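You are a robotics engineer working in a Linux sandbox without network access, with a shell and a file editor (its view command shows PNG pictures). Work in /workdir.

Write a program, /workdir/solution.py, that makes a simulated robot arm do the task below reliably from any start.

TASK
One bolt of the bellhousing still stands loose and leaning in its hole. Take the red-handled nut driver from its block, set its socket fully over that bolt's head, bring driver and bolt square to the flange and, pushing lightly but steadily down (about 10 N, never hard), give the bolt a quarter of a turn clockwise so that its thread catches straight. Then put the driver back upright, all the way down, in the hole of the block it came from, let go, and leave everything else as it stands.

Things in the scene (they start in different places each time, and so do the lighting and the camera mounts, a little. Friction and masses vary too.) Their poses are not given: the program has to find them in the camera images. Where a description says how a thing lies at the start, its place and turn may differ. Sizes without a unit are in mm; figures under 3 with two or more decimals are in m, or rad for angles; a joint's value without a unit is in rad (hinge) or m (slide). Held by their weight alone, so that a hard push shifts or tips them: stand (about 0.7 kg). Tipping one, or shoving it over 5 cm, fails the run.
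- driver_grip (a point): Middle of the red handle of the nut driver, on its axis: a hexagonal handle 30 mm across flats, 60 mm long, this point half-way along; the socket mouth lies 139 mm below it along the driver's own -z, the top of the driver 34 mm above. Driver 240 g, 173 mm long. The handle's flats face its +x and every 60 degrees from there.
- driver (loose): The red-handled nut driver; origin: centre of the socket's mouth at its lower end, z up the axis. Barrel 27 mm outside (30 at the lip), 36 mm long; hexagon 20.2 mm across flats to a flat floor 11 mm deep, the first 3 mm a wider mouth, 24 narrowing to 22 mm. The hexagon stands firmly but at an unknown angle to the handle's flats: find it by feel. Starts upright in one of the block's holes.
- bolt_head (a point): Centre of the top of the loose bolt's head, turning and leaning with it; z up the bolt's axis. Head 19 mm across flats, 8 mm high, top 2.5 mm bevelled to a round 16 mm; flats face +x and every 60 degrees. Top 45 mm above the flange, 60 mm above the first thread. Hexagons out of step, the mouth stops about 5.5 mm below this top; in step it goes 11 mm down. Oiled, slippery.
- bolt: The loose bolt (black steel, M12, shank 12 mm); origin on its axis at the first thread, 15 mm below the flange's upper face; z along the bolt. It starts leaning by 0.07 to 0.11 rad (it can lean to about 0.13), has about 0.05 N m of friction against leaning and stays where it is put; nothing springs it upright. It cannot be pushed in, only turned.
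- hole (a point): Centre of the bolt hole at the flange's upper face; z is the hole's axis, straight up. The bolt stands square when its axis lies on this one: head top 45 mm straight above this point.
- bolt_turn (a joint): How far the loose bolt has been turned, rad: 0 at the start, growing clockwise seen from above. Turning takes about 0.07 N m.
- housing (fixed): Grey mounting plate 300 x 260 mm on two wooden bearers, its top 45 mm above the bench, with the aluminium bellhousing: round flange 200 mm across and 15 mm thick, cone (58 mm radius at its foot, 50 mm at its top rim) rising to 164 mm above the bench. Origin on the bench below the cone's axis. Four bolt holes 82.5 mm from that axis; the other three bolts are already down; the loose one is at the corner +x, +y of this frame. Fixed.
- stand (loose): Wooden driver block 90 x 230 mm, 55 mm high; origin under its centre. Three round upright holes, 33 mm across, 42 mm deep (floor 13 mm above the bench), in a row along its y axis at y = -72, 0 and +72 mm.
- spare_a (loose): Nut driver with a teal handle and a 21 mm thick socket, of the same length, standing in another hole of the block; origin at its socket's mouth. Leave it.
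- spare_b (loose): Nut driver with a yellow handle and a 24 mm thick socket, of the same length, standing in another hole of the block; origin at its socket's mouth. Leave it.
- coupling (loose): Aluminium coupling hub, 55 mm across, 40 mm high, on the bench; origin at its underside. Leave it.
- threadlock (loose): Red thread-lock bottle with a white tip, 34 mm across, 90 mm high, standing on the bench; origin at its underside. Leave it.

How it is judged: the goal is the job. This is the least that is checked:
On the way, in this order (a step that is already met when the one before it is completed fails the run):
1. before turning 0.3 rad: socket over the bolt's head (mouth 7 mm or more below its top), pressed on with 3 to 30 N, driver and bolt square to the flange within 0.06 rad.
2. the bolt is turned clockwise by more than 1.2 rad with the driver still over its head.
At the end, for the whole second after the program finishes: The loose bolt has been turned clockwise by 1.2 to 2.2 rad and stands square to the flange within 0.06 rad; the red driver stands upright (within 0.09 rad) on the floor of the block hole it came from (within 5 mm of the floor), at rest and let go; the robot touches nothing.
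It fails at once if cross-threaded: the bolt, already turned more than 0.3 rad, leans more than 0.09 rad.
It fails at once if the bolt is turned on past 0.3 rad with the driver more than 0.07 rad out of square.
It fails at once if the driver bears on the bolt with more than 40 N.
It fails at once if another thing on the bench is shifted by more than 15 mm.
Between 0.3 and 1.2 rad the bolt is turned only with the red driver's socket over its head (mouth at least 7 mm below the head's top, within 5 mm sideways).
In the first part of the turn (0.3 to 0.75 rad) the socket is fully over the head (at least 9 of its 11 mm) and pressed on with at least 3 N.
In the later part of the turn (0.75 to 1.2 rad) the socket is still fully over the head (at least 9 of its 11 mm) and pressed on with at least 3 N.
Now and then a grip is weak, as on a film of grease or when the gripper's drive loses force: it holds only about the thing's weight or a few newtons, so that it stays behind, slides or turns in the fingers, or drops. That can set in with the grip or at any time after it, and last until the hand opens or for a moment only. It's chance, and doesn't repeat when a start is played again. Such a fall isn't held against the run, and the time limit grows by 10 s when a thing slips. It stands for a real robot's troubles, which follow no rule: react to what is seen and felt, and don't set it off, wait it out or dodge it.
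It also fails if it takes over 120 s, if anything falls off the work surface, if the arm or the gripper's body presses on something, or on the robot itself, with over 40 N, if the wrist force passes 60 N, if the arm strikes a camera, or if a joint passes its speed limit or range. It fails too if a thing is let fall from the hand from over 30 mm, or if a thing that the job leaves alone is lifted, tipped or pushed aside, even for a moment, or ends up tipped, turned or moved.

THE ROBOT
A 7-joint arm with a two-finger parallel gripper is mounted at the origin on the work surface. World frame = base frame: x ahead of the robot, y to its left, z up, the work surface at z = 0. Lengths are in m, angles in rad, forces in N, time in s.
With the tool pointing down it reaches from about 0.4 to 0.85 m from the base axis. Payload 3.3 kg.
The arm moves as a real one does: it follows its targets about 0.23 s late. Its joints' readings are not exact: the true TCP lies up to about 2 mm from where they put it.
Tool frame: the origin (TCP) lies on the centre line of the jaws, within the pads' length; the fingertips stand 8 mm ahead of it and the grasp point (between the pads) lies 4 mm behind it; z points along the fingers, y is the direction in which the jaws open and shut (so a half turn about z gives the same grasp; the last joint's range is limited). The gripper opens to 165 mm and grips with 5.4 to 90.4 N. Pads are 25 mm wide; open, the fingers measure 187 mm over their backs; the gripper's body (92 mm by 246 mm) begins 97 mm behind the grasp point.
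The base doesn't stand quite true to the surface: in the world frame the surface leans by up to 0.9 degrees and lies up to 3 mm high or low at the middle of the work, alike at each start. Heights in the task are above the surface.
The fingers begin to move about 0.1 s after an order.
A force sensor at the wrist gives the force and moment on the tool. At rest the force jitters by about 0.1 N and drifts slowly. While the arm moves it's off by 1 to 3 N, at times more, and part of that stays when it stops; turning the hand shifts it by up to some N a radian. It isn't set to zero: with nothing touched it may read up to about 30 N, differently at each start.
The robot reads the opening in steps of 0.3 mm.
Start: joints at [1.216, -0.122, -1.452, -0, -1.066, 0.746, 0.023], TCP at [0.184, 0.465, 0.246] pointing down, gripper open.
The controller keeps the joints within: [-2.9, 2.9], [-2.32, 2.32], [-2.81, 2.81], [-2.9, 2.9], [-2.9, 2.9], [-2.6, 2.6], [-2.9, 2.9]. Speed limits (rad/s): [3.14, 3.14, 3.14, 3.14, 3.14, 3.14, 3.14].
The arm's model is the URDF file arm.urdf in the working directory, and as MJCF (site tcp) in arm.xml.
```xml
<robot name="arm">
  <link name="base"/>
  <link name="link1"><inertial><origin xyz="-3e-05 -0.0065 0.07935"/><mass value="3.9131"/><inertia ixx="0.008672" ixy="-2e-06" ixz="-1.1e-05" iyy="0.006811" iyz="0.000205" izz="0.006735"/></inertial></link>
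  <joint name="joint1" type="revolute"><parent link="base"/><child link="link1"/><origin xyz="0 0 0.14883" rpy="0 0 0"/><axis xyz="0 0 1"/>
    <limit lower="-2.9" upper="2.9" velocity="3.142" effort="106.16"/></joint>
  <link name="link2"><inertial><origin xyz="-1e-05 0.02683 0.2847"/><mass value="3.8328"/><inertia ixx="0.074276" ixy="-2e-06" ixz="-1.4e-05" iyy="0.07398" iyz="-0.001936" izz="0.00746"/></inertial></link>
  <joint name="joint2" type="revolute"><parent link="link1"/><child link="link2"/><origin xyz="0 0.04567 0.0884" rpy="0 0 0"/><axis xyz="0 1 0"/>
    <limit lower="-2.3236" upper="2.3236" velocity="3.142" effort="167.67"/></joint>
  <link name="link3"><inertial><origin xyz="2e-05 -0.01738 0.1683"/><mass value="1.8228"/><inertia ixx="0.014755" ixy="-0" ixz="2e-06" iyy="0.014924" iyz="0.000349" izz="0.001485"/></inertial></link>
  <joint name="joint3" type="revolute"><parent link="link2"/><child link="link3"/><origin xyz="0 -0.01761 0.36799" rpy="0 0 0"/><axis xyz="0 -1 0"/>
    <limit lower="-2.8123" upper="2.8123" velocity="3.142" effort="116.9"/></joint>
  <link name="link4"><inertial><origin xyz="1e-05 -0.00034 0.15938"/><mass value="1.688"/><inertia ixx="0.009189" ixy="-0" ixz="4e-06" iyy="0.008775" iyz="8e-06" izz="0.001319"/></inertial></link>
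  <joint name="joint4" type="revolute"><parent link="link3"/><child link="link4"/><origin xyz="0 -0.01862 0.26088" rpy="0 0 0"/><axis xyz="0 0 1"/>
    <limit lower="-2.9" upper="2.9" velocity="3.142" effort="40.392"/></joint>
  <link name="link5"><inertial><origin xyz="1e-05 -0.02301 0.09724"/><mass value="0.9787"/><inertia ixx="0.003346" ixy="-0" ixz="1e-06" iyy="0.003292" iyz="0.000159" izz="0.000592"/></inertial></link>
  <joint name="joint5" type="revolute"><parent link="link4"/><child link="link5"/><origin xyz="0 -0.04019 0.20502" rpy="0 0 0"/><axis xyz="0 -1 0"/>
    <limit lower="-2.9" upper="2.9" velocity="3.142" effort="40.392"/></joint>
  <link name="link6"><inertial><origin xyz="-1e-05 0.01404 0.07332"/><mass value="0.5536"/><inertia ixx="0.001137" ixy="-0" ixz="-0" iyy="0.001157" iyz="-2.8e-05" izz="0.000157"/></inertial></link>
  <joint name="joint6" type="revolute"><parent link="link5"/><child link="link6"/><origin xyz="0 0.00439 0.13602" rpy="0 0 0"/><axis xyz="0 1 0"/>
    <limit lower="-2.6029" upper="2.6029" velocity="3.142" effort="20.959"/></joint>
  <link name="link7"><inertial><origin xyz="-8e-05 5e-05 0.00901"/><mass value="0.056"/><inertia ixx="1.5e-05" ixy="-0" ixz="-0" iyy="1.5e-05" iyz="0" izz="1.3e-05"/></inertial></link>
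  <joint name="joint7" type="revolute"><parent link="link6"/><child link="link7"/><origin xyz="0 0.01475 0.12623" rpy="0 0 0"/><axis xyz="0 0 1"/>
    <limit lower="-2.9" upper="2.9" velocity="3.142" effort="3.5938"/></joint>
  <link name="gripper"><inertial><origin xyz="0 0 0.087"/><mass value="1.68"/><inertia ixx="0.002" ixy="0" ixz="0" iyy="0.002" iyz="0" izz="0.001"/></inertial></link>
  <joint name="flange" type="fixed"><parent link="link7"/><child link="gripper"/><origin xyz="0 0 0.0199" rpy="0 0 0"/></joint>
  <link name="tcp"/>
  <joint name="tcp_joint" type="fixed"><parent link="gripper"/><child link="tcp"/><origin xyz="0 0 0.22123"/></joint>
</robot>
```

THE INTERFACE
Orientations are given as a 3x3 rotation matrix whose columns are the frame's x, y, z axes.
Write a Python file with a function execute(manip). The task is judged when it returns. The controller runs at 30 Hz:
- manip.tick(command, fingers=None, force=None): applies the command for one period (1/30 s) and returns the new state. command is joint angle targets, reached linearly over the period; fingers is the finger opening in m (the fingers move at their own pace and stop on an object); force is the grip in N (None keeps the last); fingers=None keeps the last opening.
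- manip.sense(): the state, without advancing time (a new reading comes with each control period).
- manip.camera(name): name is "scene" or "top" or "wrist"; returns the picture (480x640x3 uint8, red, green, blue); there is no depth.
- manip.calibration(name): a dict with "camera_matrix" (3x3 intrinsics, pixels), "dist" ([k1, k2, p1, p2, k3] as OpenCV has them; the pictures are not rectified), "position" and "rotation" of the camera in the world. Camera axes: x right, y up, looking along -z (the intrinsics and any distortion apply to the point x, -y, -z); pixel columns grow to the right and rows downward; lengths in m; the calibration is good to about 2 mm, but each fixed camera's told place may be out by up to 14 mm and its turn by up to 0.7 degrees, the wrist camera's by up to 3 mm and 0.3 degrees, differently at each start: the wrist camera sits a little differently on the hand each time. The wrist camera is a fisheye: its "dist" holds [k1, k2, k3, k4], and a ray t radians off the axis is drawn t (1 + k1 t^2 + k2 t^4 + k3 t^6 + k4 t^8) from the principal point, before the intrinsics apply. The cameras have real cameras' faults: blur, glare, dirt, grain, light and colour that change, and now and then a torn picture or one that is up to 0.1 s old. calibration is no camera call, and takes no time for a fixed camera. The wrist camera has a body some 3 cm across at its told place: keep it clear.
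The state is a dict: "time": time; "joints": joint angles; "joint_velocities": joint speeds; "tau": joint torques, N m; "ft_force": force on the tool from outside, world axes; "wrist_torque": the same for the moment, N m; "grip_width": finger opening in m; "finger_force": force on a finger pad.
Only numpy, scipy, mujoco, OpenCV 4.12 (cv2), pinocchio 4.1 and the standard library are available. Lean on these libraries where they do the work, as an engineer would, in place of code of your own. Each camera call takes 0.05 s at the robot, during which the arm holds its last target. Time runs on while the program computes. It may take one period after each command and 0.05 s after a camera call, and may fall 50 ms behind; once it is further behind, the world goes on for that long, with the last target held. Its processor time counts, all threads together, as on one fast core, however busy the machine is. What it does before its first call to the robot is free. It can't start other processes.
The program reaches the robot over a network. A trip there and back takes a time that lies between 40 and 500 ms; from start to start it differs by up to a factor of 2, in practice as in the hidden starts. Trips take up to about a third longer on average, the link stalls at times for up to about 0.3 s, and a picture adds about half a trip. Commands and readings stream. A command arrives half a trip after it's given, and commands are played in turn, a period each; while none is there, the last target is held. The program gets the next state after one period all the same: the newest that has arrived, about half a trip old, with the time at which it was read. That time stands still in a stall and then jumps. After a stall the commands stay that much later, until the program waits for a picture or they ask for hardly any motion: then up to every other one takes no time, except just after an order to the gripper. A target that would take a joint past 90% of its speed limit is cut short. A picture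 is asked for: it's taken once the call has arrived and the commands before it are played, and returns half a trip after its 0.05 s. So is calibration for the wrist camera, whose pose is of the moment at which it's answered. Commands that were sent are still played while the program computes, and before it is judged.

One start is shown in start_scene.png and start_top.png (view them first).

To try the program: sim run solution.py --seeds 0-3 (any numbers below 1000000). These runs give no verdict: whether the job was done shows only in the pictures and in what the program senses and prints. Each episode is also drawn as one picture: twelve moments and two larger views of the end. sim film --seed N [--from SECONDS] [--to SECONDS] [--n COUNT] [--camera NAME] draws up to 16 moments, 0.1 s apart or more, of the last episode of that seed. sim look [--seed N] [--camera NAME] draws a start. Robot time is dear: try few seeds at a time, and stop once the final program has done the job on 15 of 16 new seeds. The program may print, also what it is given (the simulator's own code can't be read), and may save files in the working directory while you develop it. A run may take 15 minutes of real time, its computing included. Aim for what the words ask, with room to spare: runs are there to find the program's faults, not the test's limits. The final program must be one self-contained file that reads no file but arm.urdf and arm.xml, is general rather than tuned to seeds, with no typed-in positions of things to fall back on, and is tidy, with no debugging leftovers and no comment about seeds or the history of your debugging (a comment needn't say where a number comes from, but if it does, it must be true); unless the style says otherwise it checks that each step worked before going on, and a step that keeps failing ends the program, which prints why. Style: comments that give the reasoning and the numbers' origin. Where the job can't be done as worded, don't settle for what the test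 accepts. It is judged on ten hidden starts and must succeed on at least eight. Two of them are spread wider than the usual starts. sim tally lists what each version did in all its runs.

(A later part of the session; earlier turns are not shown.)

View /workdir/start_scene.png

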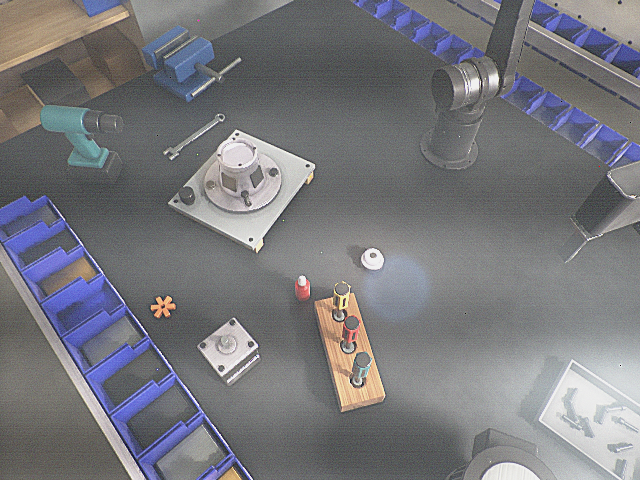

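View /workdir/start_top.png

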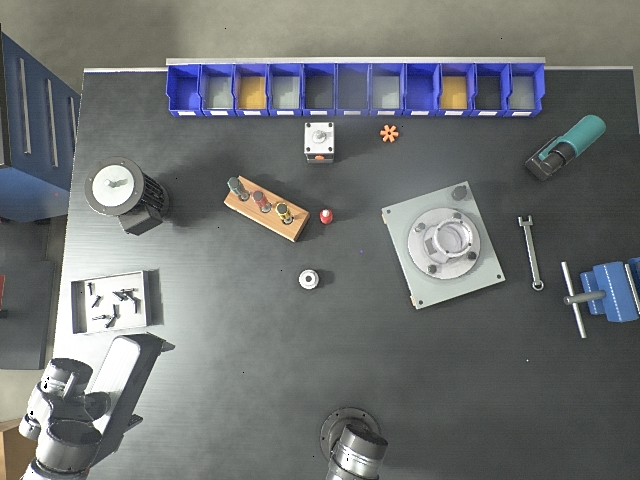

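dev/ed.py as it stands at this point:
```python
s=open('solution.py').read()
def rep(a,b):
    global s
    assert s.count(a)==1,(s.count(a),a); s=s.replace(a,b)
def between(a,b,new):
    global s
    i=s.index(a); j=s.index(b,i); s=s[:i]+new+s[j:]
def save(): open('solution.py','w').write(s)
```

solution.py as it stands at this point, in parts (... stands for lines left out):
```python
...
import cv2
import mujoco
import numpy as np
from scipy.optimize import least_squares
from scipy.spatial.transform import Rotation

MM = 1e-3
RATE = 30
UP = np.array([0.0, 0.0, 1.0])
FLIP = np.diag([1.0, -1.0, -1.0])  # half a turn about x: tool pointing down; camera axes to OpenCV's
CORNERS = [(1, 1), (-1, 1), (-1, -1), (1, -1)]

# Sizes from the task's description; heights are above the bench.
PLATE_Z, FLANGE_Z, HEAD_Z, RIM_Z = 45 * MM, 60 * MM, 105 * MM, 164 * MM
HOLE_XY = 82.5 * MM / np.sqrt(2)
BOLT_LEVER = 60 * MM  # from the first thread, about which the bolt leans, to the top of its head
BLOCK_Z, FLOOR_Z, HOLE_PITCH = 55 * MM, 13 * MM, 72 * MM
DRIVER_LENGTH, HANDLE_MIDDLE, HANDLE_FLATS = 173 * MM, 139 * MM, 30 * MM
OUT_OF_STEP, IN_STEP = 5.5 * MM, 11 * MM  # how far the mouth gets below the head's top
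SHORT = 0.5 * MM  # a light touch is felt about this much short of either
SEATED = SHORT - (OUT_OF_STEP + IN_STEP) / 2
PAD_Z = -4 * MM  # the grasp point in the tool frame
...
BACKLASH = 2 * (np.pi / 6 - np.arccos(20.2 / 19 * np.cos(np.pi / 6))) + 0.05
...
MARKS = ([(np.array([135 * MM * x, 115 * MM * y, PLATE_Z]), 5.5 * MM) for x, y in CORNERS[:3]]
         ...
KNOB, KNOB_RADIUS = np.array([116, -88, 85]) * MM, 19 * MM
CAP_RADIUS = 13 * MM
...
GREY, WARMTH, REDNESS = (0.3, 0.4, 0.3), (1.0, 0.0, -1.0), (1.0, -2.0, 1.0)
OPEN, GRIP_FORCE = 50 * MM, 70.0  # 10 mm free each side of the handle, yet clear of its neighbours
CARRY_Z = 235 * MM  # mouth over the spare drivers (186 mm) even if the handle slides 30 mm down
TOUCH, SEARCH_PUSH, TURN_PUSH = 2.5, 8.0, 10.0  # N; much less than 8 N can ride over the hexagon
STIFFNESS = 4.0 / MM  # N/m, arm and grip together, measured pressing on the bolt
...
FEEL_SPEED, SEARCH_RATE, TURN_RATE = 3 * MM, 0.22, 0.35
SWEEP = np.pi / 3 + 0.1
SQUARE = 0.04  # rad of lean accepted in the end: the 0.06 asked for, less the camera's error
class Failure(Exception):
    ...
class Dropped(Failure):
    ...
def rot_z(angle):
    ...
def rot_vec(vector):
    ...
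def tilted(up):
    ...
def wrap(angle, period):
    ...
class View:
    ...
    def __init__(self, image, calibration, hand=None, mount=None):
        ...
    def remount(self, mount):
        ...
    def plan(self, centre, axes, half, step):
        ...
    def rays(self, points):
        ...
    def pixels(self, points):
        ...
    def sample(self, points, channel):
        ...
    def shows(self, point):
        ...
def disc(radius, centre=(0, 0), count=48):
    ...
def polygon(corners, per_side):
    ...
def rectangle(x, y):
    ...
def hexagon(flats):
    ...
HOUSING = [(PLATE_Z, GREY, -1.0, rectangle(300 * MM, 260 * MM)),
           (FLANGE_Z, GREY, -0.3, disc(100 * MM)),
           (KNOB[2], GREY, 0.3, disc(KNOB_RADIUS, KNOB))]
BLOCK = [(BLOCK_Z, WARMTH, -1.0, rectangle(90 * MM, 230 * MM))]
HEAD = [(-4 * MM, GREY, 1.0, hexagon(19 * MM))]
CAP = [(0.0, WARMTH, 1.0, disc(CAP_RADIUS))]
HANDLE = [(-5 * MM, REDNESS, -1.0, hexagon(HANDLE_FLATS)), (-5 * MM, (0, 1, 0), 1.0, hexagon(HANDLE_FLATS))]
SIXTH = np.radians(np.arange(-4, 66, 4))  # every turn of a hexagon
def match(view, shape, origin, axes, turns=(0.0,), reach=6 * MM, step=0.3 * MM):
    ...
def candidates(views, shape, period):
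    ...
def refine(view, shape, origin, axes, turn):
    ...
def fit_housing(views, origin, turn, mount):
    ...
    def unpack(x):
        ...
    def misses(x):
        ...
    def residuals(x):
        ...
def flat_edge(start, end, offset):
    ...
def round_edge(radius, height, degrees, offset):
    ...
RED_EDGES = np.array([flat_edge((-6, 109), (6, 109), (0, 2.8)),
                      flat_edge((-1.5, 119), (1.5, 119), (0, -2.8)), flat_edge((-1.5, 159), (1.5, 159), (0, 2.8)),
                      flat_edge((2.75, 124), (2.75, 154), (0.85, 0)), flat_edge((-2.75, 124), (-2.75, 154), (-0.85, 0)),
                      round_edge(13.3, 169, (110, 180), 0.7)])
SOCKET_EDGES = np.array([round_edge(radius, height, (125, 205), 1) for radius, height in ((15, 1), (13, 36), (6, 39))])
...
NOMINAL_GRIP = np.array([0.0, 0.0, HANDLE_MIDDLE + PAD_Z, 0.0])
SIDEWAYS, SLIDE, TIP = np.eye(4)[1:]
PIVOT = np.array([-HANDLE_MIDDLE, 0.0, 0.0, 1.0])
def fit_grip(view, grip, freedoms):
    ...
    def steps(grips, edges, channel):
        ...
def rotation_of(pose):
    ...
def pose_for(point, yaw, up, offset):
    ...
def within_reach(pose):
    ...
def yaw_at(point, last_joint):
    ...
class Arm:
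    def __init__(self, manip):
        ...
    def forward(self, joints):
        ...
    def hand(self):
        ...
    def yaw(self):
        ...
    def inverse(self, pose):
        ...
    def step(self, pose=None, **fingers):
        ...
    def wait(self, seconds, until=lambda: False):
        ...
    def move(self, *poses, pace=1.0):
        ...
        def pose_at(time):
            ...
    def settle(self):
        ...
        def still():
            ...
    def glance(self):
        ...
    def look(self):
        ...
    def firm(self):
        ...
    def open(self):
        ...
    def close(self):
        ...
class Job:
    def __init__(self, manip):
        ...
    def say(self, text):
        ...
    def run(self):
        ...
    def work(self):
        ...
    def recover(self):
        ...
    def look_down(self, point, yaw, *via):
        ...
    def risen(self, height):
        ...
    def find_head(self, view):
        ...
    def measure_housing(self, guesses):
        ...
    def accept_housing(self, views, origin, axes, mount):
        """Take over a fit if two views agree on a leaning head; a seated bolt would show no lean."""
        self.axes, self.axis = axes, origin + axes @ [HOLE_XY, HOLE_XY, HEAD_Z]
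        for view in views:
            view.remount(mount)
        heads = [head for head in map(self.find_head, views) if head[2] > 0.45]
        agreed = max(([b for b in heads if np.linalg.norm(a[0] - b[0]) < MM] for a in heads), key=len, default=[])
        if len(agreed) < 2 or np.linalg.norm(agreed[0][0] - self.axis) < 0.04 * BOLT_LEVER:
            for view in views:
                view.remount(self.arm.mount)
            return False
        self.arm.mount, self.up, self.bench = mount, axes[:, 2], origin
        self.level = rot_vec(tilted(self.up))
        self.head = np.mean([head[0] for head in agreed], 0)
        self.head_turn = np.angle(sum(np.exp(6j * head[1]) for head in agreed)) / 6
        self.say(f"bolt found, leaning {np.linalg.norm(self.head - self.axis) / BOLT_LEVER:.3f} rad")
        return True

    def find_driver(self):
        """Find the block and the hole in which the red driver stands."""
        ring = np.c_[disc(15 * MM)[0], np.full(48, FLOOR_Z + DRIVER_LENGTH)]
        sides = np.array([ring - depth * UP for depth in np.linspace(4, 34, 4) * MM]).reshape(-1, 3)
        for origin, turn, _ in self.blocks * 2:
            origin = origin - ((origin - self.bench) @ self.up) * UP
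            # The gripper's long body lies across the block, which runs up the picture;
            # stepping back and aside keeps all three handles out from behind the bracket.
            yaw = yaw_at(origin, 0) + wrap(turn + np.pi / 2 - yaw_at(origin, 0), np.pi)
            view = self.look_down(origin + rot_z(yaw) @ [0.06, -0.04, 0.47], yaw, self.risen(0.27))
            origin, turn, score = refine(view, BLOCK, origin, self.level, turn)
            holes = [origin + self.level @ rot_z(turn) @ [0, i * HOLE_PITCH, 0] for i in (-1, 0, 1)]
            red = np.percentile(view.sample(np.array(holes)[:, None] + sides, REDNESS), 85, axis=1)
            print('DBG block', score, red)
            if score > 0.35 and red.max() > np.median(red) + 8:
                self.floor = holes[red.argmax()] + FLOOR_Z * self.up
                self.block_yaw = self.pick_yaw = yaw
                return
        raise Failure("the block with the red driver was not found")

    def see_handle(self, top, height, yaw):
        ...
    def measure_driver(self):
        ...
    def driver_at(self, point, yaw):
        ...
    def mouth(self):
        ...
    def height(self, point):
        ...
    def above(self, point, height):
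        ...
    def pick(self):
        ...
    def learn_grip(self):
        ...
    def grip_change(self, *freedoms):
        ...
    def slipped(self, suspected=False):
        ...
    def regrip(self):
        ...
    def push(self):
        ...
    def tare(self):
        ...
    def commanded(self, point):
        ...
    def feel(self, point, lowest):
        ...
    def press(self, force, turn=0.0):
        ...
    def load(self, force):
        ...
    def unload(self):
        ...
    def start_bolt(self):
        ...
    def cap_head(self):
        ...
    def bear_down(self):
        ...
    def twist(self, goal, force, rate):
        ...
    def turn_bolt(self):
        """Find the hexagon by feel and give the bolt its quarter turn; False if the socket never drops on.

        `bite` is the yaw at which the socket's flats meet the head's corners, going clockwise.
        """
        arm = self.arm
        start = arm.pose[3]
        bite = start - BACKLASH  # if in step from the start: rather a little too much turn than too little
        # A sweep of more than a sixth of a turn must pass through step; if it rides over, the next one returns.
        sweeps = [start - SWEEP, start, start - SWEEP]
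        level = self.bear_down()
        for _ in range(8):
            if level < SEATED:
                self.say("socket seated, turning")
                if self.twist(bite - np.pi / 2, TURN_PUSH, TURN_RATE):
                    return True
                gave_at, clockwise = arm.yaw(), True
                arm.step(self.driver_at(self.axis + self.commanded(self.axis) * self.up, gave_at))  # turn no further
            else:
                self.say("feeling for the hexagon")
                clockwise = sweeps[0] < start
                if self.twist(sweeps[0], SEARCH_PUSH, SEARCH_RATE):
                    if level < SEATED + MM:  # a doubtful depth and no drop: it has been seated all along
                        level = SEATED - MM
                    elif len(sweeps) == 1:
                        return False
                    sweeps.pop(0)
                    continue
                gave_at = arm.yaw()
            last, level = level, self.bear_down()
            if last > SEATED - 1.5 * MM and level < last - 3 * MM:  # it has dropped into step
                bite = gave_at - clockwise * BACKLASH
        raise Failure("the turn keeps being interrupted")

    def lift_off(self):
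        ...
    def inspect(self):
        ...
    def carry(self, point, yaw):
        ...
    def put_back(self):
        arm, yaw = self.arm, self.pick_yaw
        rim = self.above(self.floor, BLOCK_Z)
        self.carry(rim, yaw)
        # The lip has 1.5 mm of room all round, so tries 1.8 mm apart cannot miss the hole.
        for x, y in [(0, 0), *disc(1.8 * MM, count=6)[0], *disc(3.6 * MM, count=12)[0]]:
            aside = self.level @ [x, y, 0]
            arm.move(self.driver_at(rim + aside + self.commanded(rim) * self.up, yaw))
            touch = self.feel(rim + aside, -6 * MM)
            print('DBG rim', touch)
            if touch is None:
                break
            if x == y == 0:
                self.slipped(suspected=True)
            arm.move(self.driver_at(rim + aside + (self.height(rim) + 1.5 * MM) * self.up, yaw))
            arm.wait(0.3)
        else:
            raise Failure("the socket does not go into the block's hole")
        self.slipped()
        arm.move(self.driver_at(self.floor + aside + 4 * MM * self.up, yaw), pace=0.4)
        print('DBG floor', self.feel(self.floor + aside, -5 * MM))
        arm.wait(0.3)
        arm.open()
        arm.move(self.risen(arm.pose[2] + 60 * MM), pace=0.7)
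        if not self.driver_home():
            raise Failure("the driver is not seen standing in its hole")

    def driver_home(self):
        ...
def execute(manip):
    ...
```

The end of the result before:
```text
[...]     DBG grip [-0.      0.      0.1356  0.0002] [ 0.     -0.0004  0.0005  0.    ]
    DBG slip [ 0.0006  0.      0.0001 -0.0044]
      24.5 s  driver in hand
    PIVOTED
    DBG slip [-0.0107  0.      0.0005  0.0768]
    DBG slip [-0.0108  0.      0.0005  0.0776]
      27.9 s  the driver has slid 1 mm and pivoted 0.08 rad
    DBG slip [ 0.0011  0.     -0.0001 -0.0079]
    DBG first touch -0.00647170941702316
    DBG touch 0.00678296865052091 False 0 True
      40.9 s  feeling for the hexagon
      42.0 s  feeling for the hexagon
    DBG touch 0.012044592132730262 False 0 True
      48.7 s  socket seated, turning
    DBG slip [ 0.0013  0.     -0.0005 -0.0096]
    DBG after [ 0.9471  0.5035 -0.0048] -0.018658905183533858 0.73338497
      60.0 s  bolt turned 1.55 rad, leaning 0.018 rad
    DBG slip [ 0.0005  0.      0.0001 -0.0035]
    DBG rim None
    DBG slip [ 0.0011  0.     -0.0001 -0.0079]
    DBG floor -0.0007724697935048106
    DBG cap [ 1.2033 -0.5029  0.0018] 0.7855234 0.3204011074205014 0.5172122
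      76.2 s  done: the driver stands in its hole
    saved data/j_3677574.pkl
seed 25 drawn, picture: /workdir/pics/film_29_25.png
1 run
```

```bash
cd /workdir; cp solution.py dev/solution_dbg.py; cat > /tmp/e.py <<'E'
import sys; sys.path.insert(0,'dev')
import ed
from ed import *
rep("print('DBG floor', self.feel(self.floor + aside, -5 * MM))","self.feel(self.floor + aside, -5 * MM)")
ed.s=''.join(l for l in ed.s.splitlines(True) if "DBG" not in l)
rep('''            touch = self.feel(rim + aside, -6 * MM)
            if touch is None:''','''            if self.feel(rim + aside, -6 * MM) is None:''')
rep('''        self.feel(self.floor + aside, -5 * MM)
        arm.wait(0.3)
''','''        if self.feel(self.floor + aside, -5 * MM) is None:  # a weak grip may be too weak to feel the floor
            self.say("the hole's floor was not felt; the camera must confirm it")
        arm.wait(0.3)
''')
rep('''self.say("socket seated, turning")''','''self.say(f"socket {(SHORT - level) / MM:.1f} mm over the head; turning under {self.push():.0f} N")''')
rep("FLIP = np.diag([1.0, -1.0, -1.0])  # half a turn about x: tool pointing down; camera axes to OpenCV's","FLIP = np.diag([1.0, -1.0, -1.0])  # half a turn about x: points the tool down, and turns camera axes into OpenCV's")
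rep("axes[:, 2], origin\n        self.level =","axes[:, 2], origin\n        self.level =")
ed.s=ed.s.replace("self.level","self.bench_axes").replace("self.axes","self.housing_axes")
save()
E
python3 /tmp/e.py; awk 'length>120{print FILENAME": "FNR": "length}' solution.py; cat solution.py
```

```text
"""Start the loose bellhousing bolt with the red nut driver and put the driver back.

The fixed cameras find housing and block to about 2 cm.  The wrist camera then measures
them to under a millimetre; seeing the housing with the hand turned three ways also gives
the camera's true seat on the hand and the lean of the bench.  The rest is done by feel:
the socket is lowered over the leaning head, carries it onto the hole's axis, is turned
under light load until it drops into step, and then turns the bolt under 10 N.
"""
import cv2
import mujoco
import numpy as np
from scipy.optimize import least_squares
from scipy.spatial.transform import Rotation

MM = 1e-3
RATE = 30
UP = np.array([0.0, 0.0, 1.0])
FLIP = np.diag([1.0, -1.0, -1.0])  # half a turn about x: points the tool down, and turns camera axes into OpenCV's
CORNERS = [(1, 1), (-1, 1), (-1, -1), (1, -1)]

# Sizes from the task's description; heights are above the bench.
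PLATE_Z, FLANGE_Z, HEAD_Z, RIM_Z = 45 * MM, 60 * MM, 105 * MM, 164 * MM
HOLE_XY = 82.5 * MM / np.sqrt(2)
BOLT_LEVER = 60 * MM  # from the first thread, about which the bolt leans, to the top of its head
BLOCK_Z, FLOOR_Z, HOLE_PITCH = 55 * MM, 13 * MM, 72 * MM
DRIVER_LENGTH, HANDLE_MIDDLE, HANDLE_FLATS = 173 * MM, 139 * MM, 30 * MM
OUT_OF_STEP, IN_STEP = 5.5 * MM, 11 * MM  # how far the mouth gets below the head's top
SHORT = 0.5 * MM  # a light touch is felt about this much short of either
SEATED = SHORT - (OUT_OF_STEP + IN_STEP) / 2
PAD_Z = -4 * MM  # the grasp point in the tool frame
# Free turn of the 19 mm head's corners between the socket's 20.2 mm flats (0.24 rad), plus
# the 0.05 rad by which pictures showed the bolt falling short with that figure alone.
BACKLASH = 2 * (np.pi / 6 - np.arccos(20.2 / 19 * np.cos(np.pi / 6))) + 0.05

# Markings that the description leaves out, measured in wrist pictures: dark dots on plate
# and rim and the seated bolts as (centre, radius), the plate's black knob, a handle's cap.
MARKS = ([(np.array([135 * MM * x, 115 * MM * y, PLATE_Z]), 5.5 * MM) for x, y in CORNERS[:3]]
         + [(np.array([30.7 * MM * x, 30.7 * MM * y, RIM_Z]), 4.2 * MM) for x, y in CORNERS]
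         + [(np.array([HOLE_XY * x, HOLE_XY * y, 66 * MM]), 11 * MM) for x, y in CORNERS[1:]])
KNOB, KNOB_RADIUS = np.array([116, -88, 85]) * MM, 19 * MM
CAP_RADIUS = 13 * MM

# Mixes of red, green and blue.  The last two ignore white glare; redness also ignores wood.
GREY, WARMTH, REDNESS = (0.3, 0.4, 0.3), (1.0, 0.0, -1.0), (1.0, -2.0, 1.0)

OPEN, GRIP_FORCE = 50 * MM, 70.0  # 10 mm free each side of the handle, yet clear of its neighbours
CARRY_Z = 235 * MM  # mouth over the spare drivers (186 mm) even if the handle slides 30 mm down
TOUCH, SEARCH_PUSH, TURN_PUSH = 2.5, 8.0, 10.0  # N; much less than 8 N can ride over the hexagon
STIFFNESS = 4.0 / MM  # N/m, arm and grip together, measured pressing on the bolt
# What is felt takes up to about 1 s to act on the arm (lag and network).  In that time
# the push grows by some 10 N at most, and the search stays within the socket's backlash.
FEEL_SPEED, SEARCH_RATE, TURN_RATE = 3 * MM, 0.22, 0.35
SWEEP = np.pi / 3 + 0.1
SQUARE = 0.04  # rad of lean accepted in the end: the 0.06 asked for, less the camera's error


class Failure(Exception):
    """A step could not be done; the message says why."""


class Dropped(Failure):
    """The driver has left the fingers."""


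def rot_z(angle):
    return Rotation.from_euler("z", angle).as_matrix()


def rot_vec(vector):
    return Rotation.from_rotvec(vector).as_matrix()


def tilted(up):
    """The small rotation, as a rotation vector, that takes the vertical to `up`."""
    return np.cross(UP, up)


def wrap(angle, period):
    return (angle + period / 2) % period - period / 2


# ---------------------------------------------------------------------------- vision

class View:
    """A picture, the camera's pose and, for the wrist camera, the hand's pose."""

    def __init__(self, image, calibration, hand=None, mount=None):
        self.image = image.astype(np.float32)
        self.matrix = np.asarray(calibration["camera_matrix"], float)
        self.dist = np.asarray(calibration["dist"], float)
        self.hand = hand
        if hand is None:
            self.lens = cv2
            self.position = np.asarray(calibration["position"])
            self.rotation = np.asarray(calibration["rotation"])
        else:
            self.lens = cv2.fisheye
            self.remount(mount)

    def remount(self, mount):
        position, rotation = self.hand
        self.position, self.rotation = position + rotation @ mount[0], rotation @ mount[1]

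    def plan(self, centre, axes, half, step):
        """The picture as it falls on a plane: a square grid about `centre` along two of `axes`."""
        corner = centre - half * step * (axes[:, 0] + axes[:, 1]) - self.position
        to_ray = FLIP @ self.rotation.T @ np.column_stack([step * axes[:, :2], corner])
        u, v = self.lens.initUndistortRectifyMap(self.matrix, self.dist, np.eye(3), np.linalg.inv(to_ray),
                                                 (2 * half + 1,) * 2, cv2.CV_32FC1)
        return cv2.remap(self.image, u, v, cv2.INTER_LINEAR, borderMode=cv2.BORDER_REPLICATE)

    def rays(self, points):
        local = (points - self.position) @ self.rotation @ FLIP
        return local[..., :2] / local[..., 2:]

    def pixels(self, points):
        rays = self.rays(points)
        return cv2.fisheye.distortPoints(rays.reshape(1, -1, 2), self.matrix, self.dist).reshape(rays.shape)

    def sample(self, points, channel):
        picture = cv2.GaussianBlur(self.image @ np.float32(channel), (0, 0), 0.6)
        return cv2.remap(picture, self.pixels(points).astype(np.float32), None, cv2.INTER_CUBIC)

    def shows(self, point):
        """Whether a point lies in the wrist picture, clear of the gripper's body and bracket."""
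        u, v = self.pixels(point)
        return 12 < u < 628 and 12 < v < 295 and not (190 < u < 305 and v > 200)


def disc(radius, centre=(0, 0), count=48):
    """An outline: points and their outward normals."""
    angles = np.arange(count) * 2 * np.pi / count
    normals = np.column_stack([np.cos(angles), np.sin(angles)])
    return np.asarray(centre)[:2] + radius * normals, normals


def polygon(corners, per_side):
    sides = np.roll(corners, -1, 0) - corners
    along = (np.arange(per_side) + 0.5) / per_side
    points = corners[:, None] + along[:, None] * sides[:, None]
    normals = sides[:, ::-1] * [1, -1] / np.linalg.norm(sides, axis=1, keepdims=True)
    return points.reshape(-1, 2), np.repeat(normals, per_side, 0)


def rectangle(x, y):
    return polygon(np.array(CORNERS) * [x / 2, y / 2], 50)


def hexagon(flats):
    """With a flat facing +x."""
    return polygon(disc(flats / np.sqrt(3), count=12)[0][1::2], 12)


# A shape is a list of (height, channel, weight, outline); the weight is positive where the
# inside is darker in that channel.  Only the knob tells the plate's two ends apart.
HOUSING = [(PLATE_Z, GREY, -1.0, rectangle(300 * MM, 260 * MM)),
           (FLANGE_Z, GREY, -0.3, disc(100 * MM)),
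           (KNOB[2], GREY, 0.3, disc(KNOB_RADIUS, KNOB))]
BLOCK = [(BLOCK_Z, WARMTH, -1.0, rectangle(90 * MM, 230 * MM))]
HEAD = [(-4 * MM, GREY, 1.0, hexagon(19 * MM))]
CAP = [(0.0, WARMTH, 1.0, disc(CAP_RADIUS))]
HANDLE = [(-5 * MM, REDNESS, -1.0, hexagon(HANDLE_FLATS)), (-5 * MM, (0, 1, 0), 1.0, hexagon(HANDLE_FLATS))]
SIXTH = np.radians(np.arange(-4, 66, 4))  # every turn of a hexagon


def match(view, shape, origin, axes, turns=(0.0,), reach=6 * MM, step=0.3 * MM):
    """Slide a shape up to `reach` from `origin` and through `turns` to where the picture's edges fit it.

    Returns place, turn and a score of at most 1.  The gradients saturate, so that the
    direction of an edge counts and its contrast, which the light changes, hardly does.
    """
    span = round(reach / step)
    scores = np.zeros((len(turns), 2 * span + 1, 2 * span + 1), np.float32)
    for height, channel, weight, (points, normals) in shape:
        half = int(np.linalg.norm(points, axis=1).max() / step) + 2
        plan = view.plan(origin + height * axes[:, 2], axes, span + half, step) @ np.float32(channel)
        plan = cv2.GaussianBlur(plan, (0, 0), max(0.9, 0.75 * MM / step))
        slope = np.dstack([cv2.Scharr(plan, -1, 1, 0), cv2.Scharr(plan, -1, 0, 1)])
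        size = np.linalg.norm(slope, axis=2, keepdims=True)
        slope /= size + np.percentile(size[::2, ::2], 80) + 1e-3
        for score, turn in zip(scores, turns):
            spin = rot_z(turn)[:2, :2].T
            cols, rows = np.rint(points @ spin / step).astype(int).T + half
            kernel = np.zeros((2 * half + 1, 2 * half + 1, 2), np.float32)
            np.add.at(kernel, (rows, cols), normals @ spin * weight / len(points))
            score += cv2.matchTemplate(slope, kernel, cv2.TM_CCORR)
    best = np.array(np.unravel_index(scores.argmax(), scores.shape))
    peak = best.astype(float)
    for axis, unit in enumerate(np.eye(3, dtype=int)):  # a parabola finds the peak between samples
        if 0 < best[axis] < scores.shape[axis] - 1:
            a, b, c = (scores[tuple(best + i * unit)] for i in (-1, 0, 1))
            peak[axis] += 0.5 * (a - c) / (a - 2 * b + c - 1e-9)
    place = origin + axes[:, :2] @ (peak[:0:-1] - span) * step
    turn = np.interp(peak[0], np.arange(len(turns)), turns)
    return place, turn, scores.max() / sum(abs(part[2]) for part in shape)


def candidates(views, shape, period):
    """Where each fixed camera sees a shape within the arm's reach, the best match first."""
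    turns = np.arange(-period / 2, period / 2, 0.1)
    found = [match(view, shape, np.array([0.3, 0.0, 0.0]), np.eye(3), turns, 0.62, 8 * MM) for view in views]
    return sorted((f for f in found if 0.25 < np.linalg.norm(f[0]) < 0.95), key=lambda f: -f[2])


def refine(view, shape, origin, axes, turn):
    """Find in a wrist picture what a fixed camera has placed to 3 cm and 0.1 rad."""
    return match(view, shape, origin, axes, turn + np.linspace(-0.15, 0.15, 11), 45 * MM, 2 * MM)


def fit_housing(views, origin, turn, mount):
    """Adjust the housing's pose and the wrist camera's mount to the marks seen in all views.

    Returns origin, axes and mount, or None if too few marks agree.
    """
    seen = []
    for view in views:
        place, angle, _ = refine(view, HOUSING, origin, np.eye(3), turn)
        axes = rot_z(angle)
        for mark, radius in MARKS:
            if view.shows(place + axes @ mark):
                spot, _, score = match(view, [(0.0, GREY, 1.0, disc(radius))], place + axes @ mark, axes)
                if score > 0.4:
                    seen.append((*view.hand, mark, view.rays(spot), score ** 2, [*place, 0, 0, angle]))
    if len(seen) < 10:
        return None
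    positions, rotations, marks, rays, weights, guesses = map(np.array, zip(*seen))

    def unpack(x):
        return x[:3], rot_vec([*x[3:5], 0]) @ rot_z(x[5]), (mount[0] + x[6:9], mount[1] @ rot_vec(x[9:]))

    def misses(x):
        centre, frame, seat = unpack(x)
        in_hand = np.einsum("nij,ni->nj", rotations, centre + marks @ frame.T - positions)
        local = (in_hand - seat[0]) @ seat[1] @ FLIP
        return local[:, :2] / local[:, 2:] - rays

    def residuals(x):
        # A sharp mark is good to about 0.001 rad, a quarter pixel.  The priors follow the
        # stated tolerances of the bench's height and lean and of the camera's mount.
        return np.r_[(misses(x) * weights[:, None] / 0.0006).ravel(),
                     x[2] / (4 * MM), x[3:5] / 0.012, x[6:9] / (2 * MM), x[9:] / 0.003]

    x = least_squares(residuals, np.r_[np.median(guesses, 0), np.zeros(6)], loss="soft_l1", x_scale=1e-3).x
    agree = np.linalg.norm(misses(x), axis=1) < 0.004
    return unpack(x) if agree.sum() >= max(10, 0.7 * len(agree)) else None


def flat_edge(start, end, offset):
    """Pairs of points either side of a line, given as (across, height) in mm, on the flat that the camera sees."""
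    pairs = np.linspace(start, end, 8)[:, None] + np.outer([1, -1], offset)
    return np.dstack([np.full((8, 2), HANDLE_FLATS / 2), pairs * MM]) @ rot_z(np.radians(150)).T


def round_edge(radius, height, degrees, offset):
    """Pairs of points either side of an arc about the driver's axis, in mm."""
    return MM * np.array([[(r * np.cos(angle), r * np.sin(angle), height) for r in (radius + offset, radius - offset)]
                          for angle in np.radians(np.linspace(*degrees, 8))])


# What the wrist camera sees of the driver in the hand, measured in its pictures; each pair
# straddles an edge by about a pixel each way.  With the red side first: the handle's foot,
# the ends and sides of its dark stripe, the cap.  Then the socket's lip, top and collar.
RED_EDGES = np.array([flat_edge((-6, 109), (6, 109), (0, 2.8)),
                      flat_edge((-1.5, 119), (1.5, 119), (0, -2.8)), flat_edge((-1.5, 159), (1.5, 159), (0, 2.8)),
                      flat_edge((2.75, 124), (2.75, 154), (0.85, 0)), flat_edge((-2.75, 124), (-2.75, 154), (-0.85, 0)),
                      round_edge(13.3, 169, (110, 180), 0.7)])
SOCKET_EDGES = np.array([round_edge(radius, height, (125, 205), 1) for radius, height in ((15, 1), (13, 36), (6, 39))])

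# A grip is (x, y, z, pitch): the socket's mouth in the tool frame and the driver's lean about
# the jaws' axis.  The driver can slide along the pads, pivot in them, or tip about its mouth.
NOMINAL_GRIP = np.array([0.0, 0.0, HANDLE_MIDDLE + PAD_Z, 0.0])
SIDEWAYS, SLIDE, TIP = np.eye(4)[1:]
PIVOT = np.array([-HANDLE_MIDDLE, 0.0, 0.0, 1.0])


def fit_grip(view, grip, freedoms):
    """The grip that best fits a wrist picture, or None; `freedoms` are pairs of direction and range.

    All edges count alike, since sheen can pale the handle and the red bottle can stand behind it.
    The shiny socket would mislead a wide search; close by, its long lever sharpens the pitch.
    Under changing light the result was seen to vary by 1.2 mm in slide and 0.017 rad in pitch.
    """
    position, rotation = view.hand

    def steps(grips, edges, channel):
        axes = rot_vec(np.outer(-grips[:, 3], [0, 1, 0])) @ FLIP
        in_hand = grips[:, None, :3] + edges.reshape(-1, 3) @ axes.transpose(0, 2, 1)
        values = view.sample(position + in_hand @ rotation.T, channel).reshape(-1, *edges.shape[:3])
        return values[..., 0] - values[..., 1]

    directions, spans = map(np.array, zip(*freedoms))
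    grid = np.stack(np.meshgrid(*[np.linspace(-1, 1, 41)] * len(spans)), -1).reshape(-1, len(spans))
    rough = grip + (grid * spans) @ directions
    red = steps(rough, RED_EDGES, REDNESS)
    score = (red / (np.abs(red) + 8)).mean((1, 2))  # 8 levels is several times the grain
    if score.max() < 0.25:
        return None
    fine = rough[score.argmax()] + (0.07 * grid * spans) @ directions
    red, grey = steps(fine, RED_EDGES, REDNESS).mean(2), np.abs(steps(fine, SOCKET_EDGES, GREY))
< truncated lines 300-672 >
                    return False
                changes.append(change)
                if len(changes) == 2 and np.all(np.abs(change - changes[0])[2:] < limits):
                    break
        if len(changes) < 2:
            return False
        self.grip = self.grip + changes[-1]
        self.say(f"the driver has slid {changes[-1][2] / MM:.0f} mm and pivoted {changes[-1][3]:.2f} rad")
        return True

    def regrip(self):
        """Open and close the fingers while the driver stands on the bolt.

        It balances there only while both are nearly upright, so the first try is brief and narrow.
        """
        arm = self.arm
        self.say("the grip gives way; gripping again on the bolt")
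        self.unload()
        for gap, seconds in self.openings:
            arm.holding = False
            arm.step(fingers=gap)
            arm.wait(seconds)
            arm.step(fingers=0.0)
            arm.wait(1.0, lambda: arm.state["grip_width"] > HANDLE_FLATS + 3 * MM)  # the reading comes late
            if arm.close():
                change = self.grip_change((TIP, 0.12))
                if change is not None:
                    self.grip = self.grip + change
                return
            if arm.state["grip_width"] < 0.7 * HANDLE_FLATS:
                raise Dropped("the driver fell off the bolt")
        raise Failure("the grip on the driver keeps failing")

    # ------------------------------------------------------------------------ feeling

    def push(self):
        return self.arm.state["ft_force"] @ self.up - self.zero

    def tare(self):
        """Zero the push at rest, just before contact: moves and turns of the hand shift the reading."""
        self.arm.settle()
        readings = []
        for _ in range(6):
            self.arm.step()
            readings.append(self.arm.state["ft_force"] @ self.up)
        self.zero = np.mean(readings)

    def commanded(self, point):
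        """The height over `point` at which the mouth is ordered to be."""
        pose = self.arm.pose
        return (pose[:3] + rotation_of(pose) @ self.grip[:3] - point) @ self.up

    def feel(self, point, lowest):
        """Lower the mouth slowly on the line through `point` until it touches.

        Returns the height of the touch over `point`, or None if there was none down to `lowest`.
        """
        arm = self.arm
        height, touches = self.commanded(point), 0
        start = self.driver_at(point + height * self.up, arm.pose[3])
        if np.abs(start - arm.pose).max() > MM:
            arm.move(start, pace=0.6)
        for _ in range(int(((height - lowest) / FEEL_SPEED + 1.2) * RATE)):
            height = max(lowest, height - FEEL_SPEED / RATE)
            arm.step(self.driver_at(point + height * self.up, arm.pose[3]))
            touches = touches + 1 if self.push() > TOUCH else 0
            if touches == 2:  # the order has run ahead of the reading: take it back to there
                height = self.height(point)
                arm.step(self.driver_at(point + height * self.up, arm.pose[3]))
                return height
        return None

    def press(self, force, turn=0.0):
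        """One period of pressing on the bolt, keeping the mouth on the hole's axis, with a change of yaw."""
        # Low gains (0.4 and 0.5 per second) keep both loops calm in spite of the delay.
        # A slight excess is left alone: easing off makes the arm's sticky joints let go all at once.
        lack = force - self.push()
        lack -= np.clip(lack, -1.5, 0.0)
        height = self.commanded(self.axis) - 0.4 * lack / STIFFNESS / RATE
        aside = self.axis - self.mouth()
        aside -= (aside @ self.up) * self.up
        self.trim = np.clip(self.trim + 0.5 * aside / RATE, -3 * MM, 3 * MM)
        self.arm.step(self.driver_at(self.axis + self.trim + height * self.up, self.arm.pose[3] + turn))

    def load(self, force):
        """Raise the push from a touch to `force`; False if the driver gives way instead."""
        height = self.commanded(self.axis) - (force - TOUCH) / STIFFNESS
        self.trim = np.zeros(3)
        self.arm.move(self.driver_at(self.axis + height * self.up, self.arm.pose[3]), pace=0.6)
        self.arm.wait(0.5)
        for _ in range(4 * RATE):
            self.press(force)
            if self.push() > 0.85 * force:
                return True
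            if self.height(self.axis) < height - MM:
                break
        return False

    def unload(self):
        """Take push and twist off the bolt, leaving the socket where it is."""
        height = self.height(self.axis) + max(self.push(), 0) / STIFFNESS / 2
        self.arm.move(self.driver_at(self.axis + height * self.up, self.arm.pose[3] + BACKLASH / 3), pace=0.4)
        self.arm.wait(0.3)

    # ------------------------------------------------------------------------ the bolt

    def start_bolt(self):
        """Square and turn the bolt and look at the result; what is still lacking is tried again."""
        for _ in range(3):
            capped = self.cap_head()
            if capped and not self.turned:
                self.turned = self.turn_bolt()
            self.lift_off()
            hand_x = self.arm.hand()[1][:, 0]
            lean, excess = self.inspect()
            # The hexagon shows the turn only to a sixth of a circle: not turned reads as 0.52 rad off.
            if self.turned and abs(excess) > 0.35:
                raise Failure(f"the bolt's turn seems {excess:+.2f} rad off a quarter")
            if self.turned and lean < SQUARE:
                self.square = True
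                self.say(f"bolt turned {np.pi / 2 + excess:.2f} rad, leaning {lean:.3f} rad")
                return
            if self.arm.state["time"] > 80:  # another try and putting back take about 40 s
                break
            if capped:  # the head stays where the mouth really was, which shows the grip's error
                error = -PIVOT * ((self.head - self.axis) @ hand_x) / HANDLE_MIDDLE
                self.grip, self.grip_bias = self.grip + error, self.grip_bias - error
        raise Failure(f"the bolt still leans {lean:.3f} rad" if self.turned else "the socket does not take the bolt")

    def cap_head(self):
        """Set the mouth over the leaning head and carry the head onto the hole's axis."""
        arm = self.arm
        # The jaws' axis is laid along the lean, so that the pads' faces carry the side load.
        # Starting between -2.7 and -0.3 rad leaves the last joint room for a sweep and the turn.
        lean, middle = self.head - self.axis, yaw_at(self.axis, -1.5)
        yaw = middle + np.clip(wrap(np.arctan2(lean[1], lean[0]) + np.pi / 2 - middle, np.pi), -1.2, 1.2)
        self.carry(self.head, yaw)
        touch = self.feel(self.head, -IN_STEP - 3 * MM)
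        if touch is None or touch > -1.5 * MM:
            self.slipped(suspected=True)
        if self.height(self.head) > -1.5 * MM:
            self.say("the socket has landed on top of the head")
            return False
        # Under load the leaning bolt resists with 3 N, which bends the arm by millimetres;
        # unloaded it takes under 1 N.
        clear = (self.height(self.head) + 0.7 * MM) * self.up
        arm.move(self.driver_at(self.head + clear, yaw))
        arm.wait(0.3)
        # Going past the axis by the play in the mouth and back leaves the head free in its middle.
        beyond = self.axis - MM * lean / max(np.linalg.norm(lean), MM)
        arm.move(self.driver_at(beyond + clear, yaw), pace=0.4)
        arm.settle()
        arm.move(self.driver_at(self.axis + clear, yaw))
        return True

    def bear_down(self):
        """Press the socket on with the force that suits its depth, mending the grip if it gives way.

        Returns the mouth's height over the head's top.
        """
        failed = 0
        for _ in range(8):
            self.feel(self.axis, -IN_STEP - 3 * MM)
            depth = SHORT - self.height(self.axis)
            odd = failed or min(abs(depth - OUT_OF_STEP), abs(depth - IN_STEP)) > 1.5 * MM
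            moved = odd and self.slipped(suspected=True)
            # One failed push with the driver unmoved was only the socket slipping into step.
            if not self.arm.firm() or failed + moved > 1:
                self.regrip()
                failed = 0
                continue
            level = self.height(self.axis)
            if self.load(TURN_PUSH if level < SEATED else SEARCH_PUSH):
                return level
            failed += 1
        raise Failure("the push on the bolt cannot be kept up")

    def twist(self, goal, force, rate):
        """Turn the hand to the yaw `goal` under load; stop and return False if push or grip falls away."""
        arm, rest = self.arm, RATE  # the push stays on until the last orders have been played
        while rest:
            if self.push() < force - 3.5 or not arm.firm():
                return False
            turn = np.clip(goal - arm.pose[3], -rate / RATE, rate / RATE)
            rest -= abs(turn) < 1e-6
            self.press(force, turn)
        return True

    def turn_bolt(self):
        """Find the hexagon by feel and give the bolt its quarter turn; False if the socket never drops on.

        `bite` is the yaw at which the socket's flats meet the head's corners, going clockwise.
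        """
        arm = self.arm
        start = arm.pose[3]
        bite = start - BACKLASH  # if in step from the start: rather a little too much turn than too little
        # A sweep of more than a sixth of a turn must pass through step; if it rides over, the next one returns.
        sweeps = [start - SWEEP, start, start - SWEEP]
        level = self.bear_down()
        for _ in range(8):
            if level < SEATED:
                self.say(f"socket {(SHORT - level) / MM:.1f} mm over the head; turning under {self.push():.0f} N")
                if self.twist(bite - np.pi / 2, TURN_PUSH, TURN_RATE):
                    return True
                gave_at, clockwise = arm.yaw(), True
                arm.step(self.driver_at(self.axis + self.commanded(self.axis) * self.up, gave_at))  # turn no further
            else:
                self.say("feeling for the hexagon")
                clockwise = sweeps[0] < start
                if self.twist(sweeps[0], SEARCH_PUSH, SEARCH_RATE):
                    if level < SEATED + MM:  # a doubtful depth and no drop: it has been seated all along
                        level = SEATED - MM
                    elif len(sweeps) == 1:
                        return False
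                    sweeps.pop(0)
                    continue
                gave_at = arm.yaw()
            last, level = level, self.bear_down()
            if last > SEATED - 1.5 * MM and level < last - 3 * MM:  # it has dropped into step
                bite = gave_at - clockwise * BACKLASH
        raise Failure("the turn keeps being interrupted")

    def lift_off(self):
        """Prove the grip by a lift that leaves the mouth round a seated head, then draw it off."""
        arm = self.arm
        self.unload()
        for _ in range(4):
            level = self.height(self.axis)
            arm.move(self.driver_at(self.axis + (level + 6.5 * MM) * self.up, arm.pose[3]), pace=0.5)
            arm.wait(0.3)
            if not self.slipped() and arm.firm():
                arm.move(self.driver_at(self.axis + 8 * MM * self.up, arm.pose[3]), pace=0.6)
                return
            self.feel(self.axis, level - 3 * MM)
            self.regrip()
        raise Failure("the driver cannot be lifted off the bolt")

    def inspect(self):
        """The bolt's lean, and by how much its turn exceeds a quarter."""
        yaw = self.arm.pose[3]
        via = [self.driver_at(self.above(self.axis, CARRY_Z - 20 * MM), yaw)]
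        for turn in np.copysign([0.0, 0.7, 1.4], self.arm.target[6]):  # another yaw moves the glare
            camera = self.above(self.axis, CARRY_Z + 0.32)
            self.head, angle, score = self.find_head(self.look_down(camera, yaw + turn, *via))
            lean = np.linalg.norm(self.head - self.axis) / BOLT_LEVER
            excess = wrap(self.head_turn - angle - np.pi / 2, np.pi / 3)
            if score > 0.45 and (turn or (lean < SQUARE and abs(excess) < 0.25)):  # bad news is looked at twice
                return lean, excess
            via = []
        raise Failure("the bolt's head cannot be made out")

    # ------------------------------------------------------------------------ back in the block

    def carry(self, point, yaw):
        """Bring the mouth to just over `point`, checking the grip from a height that allows for a slide."""
        arm = self.arm
        rise = self.driver_at(self.above(self.mouth(), CARRY_Z), arm.pose[3])
        straight = [] if np.allclose(rise, within_reach(rise)) else [self.risen(0.26)]  # out of the hole first
        arm.move(*straight, within_reach(rise), within_reach(self.driver_at(self.above(point, CARRY_Z), yaw)),
                 self.driver_at(point + 40 * MM * self.up, yaw), pace=0.8)
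        self.slipped()
        arm.move(self.driver_at(point + 2.5 * MM * self.up, yaw), pace=0.6)
        self.tare()

    def put_back(self):
        arm, yaw = self.arm, self.pick_yaw
        rim = self.above(self.floor, BLOCK_Z)
        self.carry(rim, yaw)
        # The lip has 1.5 mm of room all round, so tries 1.8 mm apart cannot miss the hole.
        for x, y in [(0, 0), *disc(1.8 * MM, count=6)[0], *disc(3.6 * MM, count=12)[0]]:
            aside = self.bench_axes @ [x, y, 0]
            arm.move(self.driver_at(rim + aside + self.commanded(rim) * self.up, yaw))
            if self.feel(rim + aside, -6 * MM) is None:
                break
            if x == y == 0:
                self.slipped(suspected=True)
            arm.move(self.driver_at(rim + aside + (self.height(rim) + 1.5 * MM) * self.up, yaw))
            arm.wait(0.3)
        else:
            raise Failure("the socket does not go into the block's hole")
        self.slipped()
        arm.move(self.driver_at(self.floor + aside + 4 * MM * self.up, yaw), pace=0.4)
        if self.feel(self.floor + aside, -5 * MM) is None:  # a weak grip may be too weak to feel the floor
            self.say("the hole's floor was not felt; the camera must confirm it")
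        arm.wait(0.3)
        arm.open()
        arm.move(self.risen(arm.pose[2] + 60 * MM), pace=0.7)
        if not self.driver_home():
            raise Failure("the driver is not seen standing in its hole")

    def driver_home(self):
        """Whether the driver's cap is seen straight over its hole; 9 mm aside would be 0.05 rad of tilt."""
        top = self.floor + DRIVER_LENGTH * self.up
        return any(self.see_handle(top, height, self.pick_yaw) for height in (0.26, 0.29))


def execute(manip):
    cv2.setNumThreads(1)
    job = Job(manip)
    try:
        job.run()
    except Failure as failure:
        job.say(f"stopped: {failure}")
```

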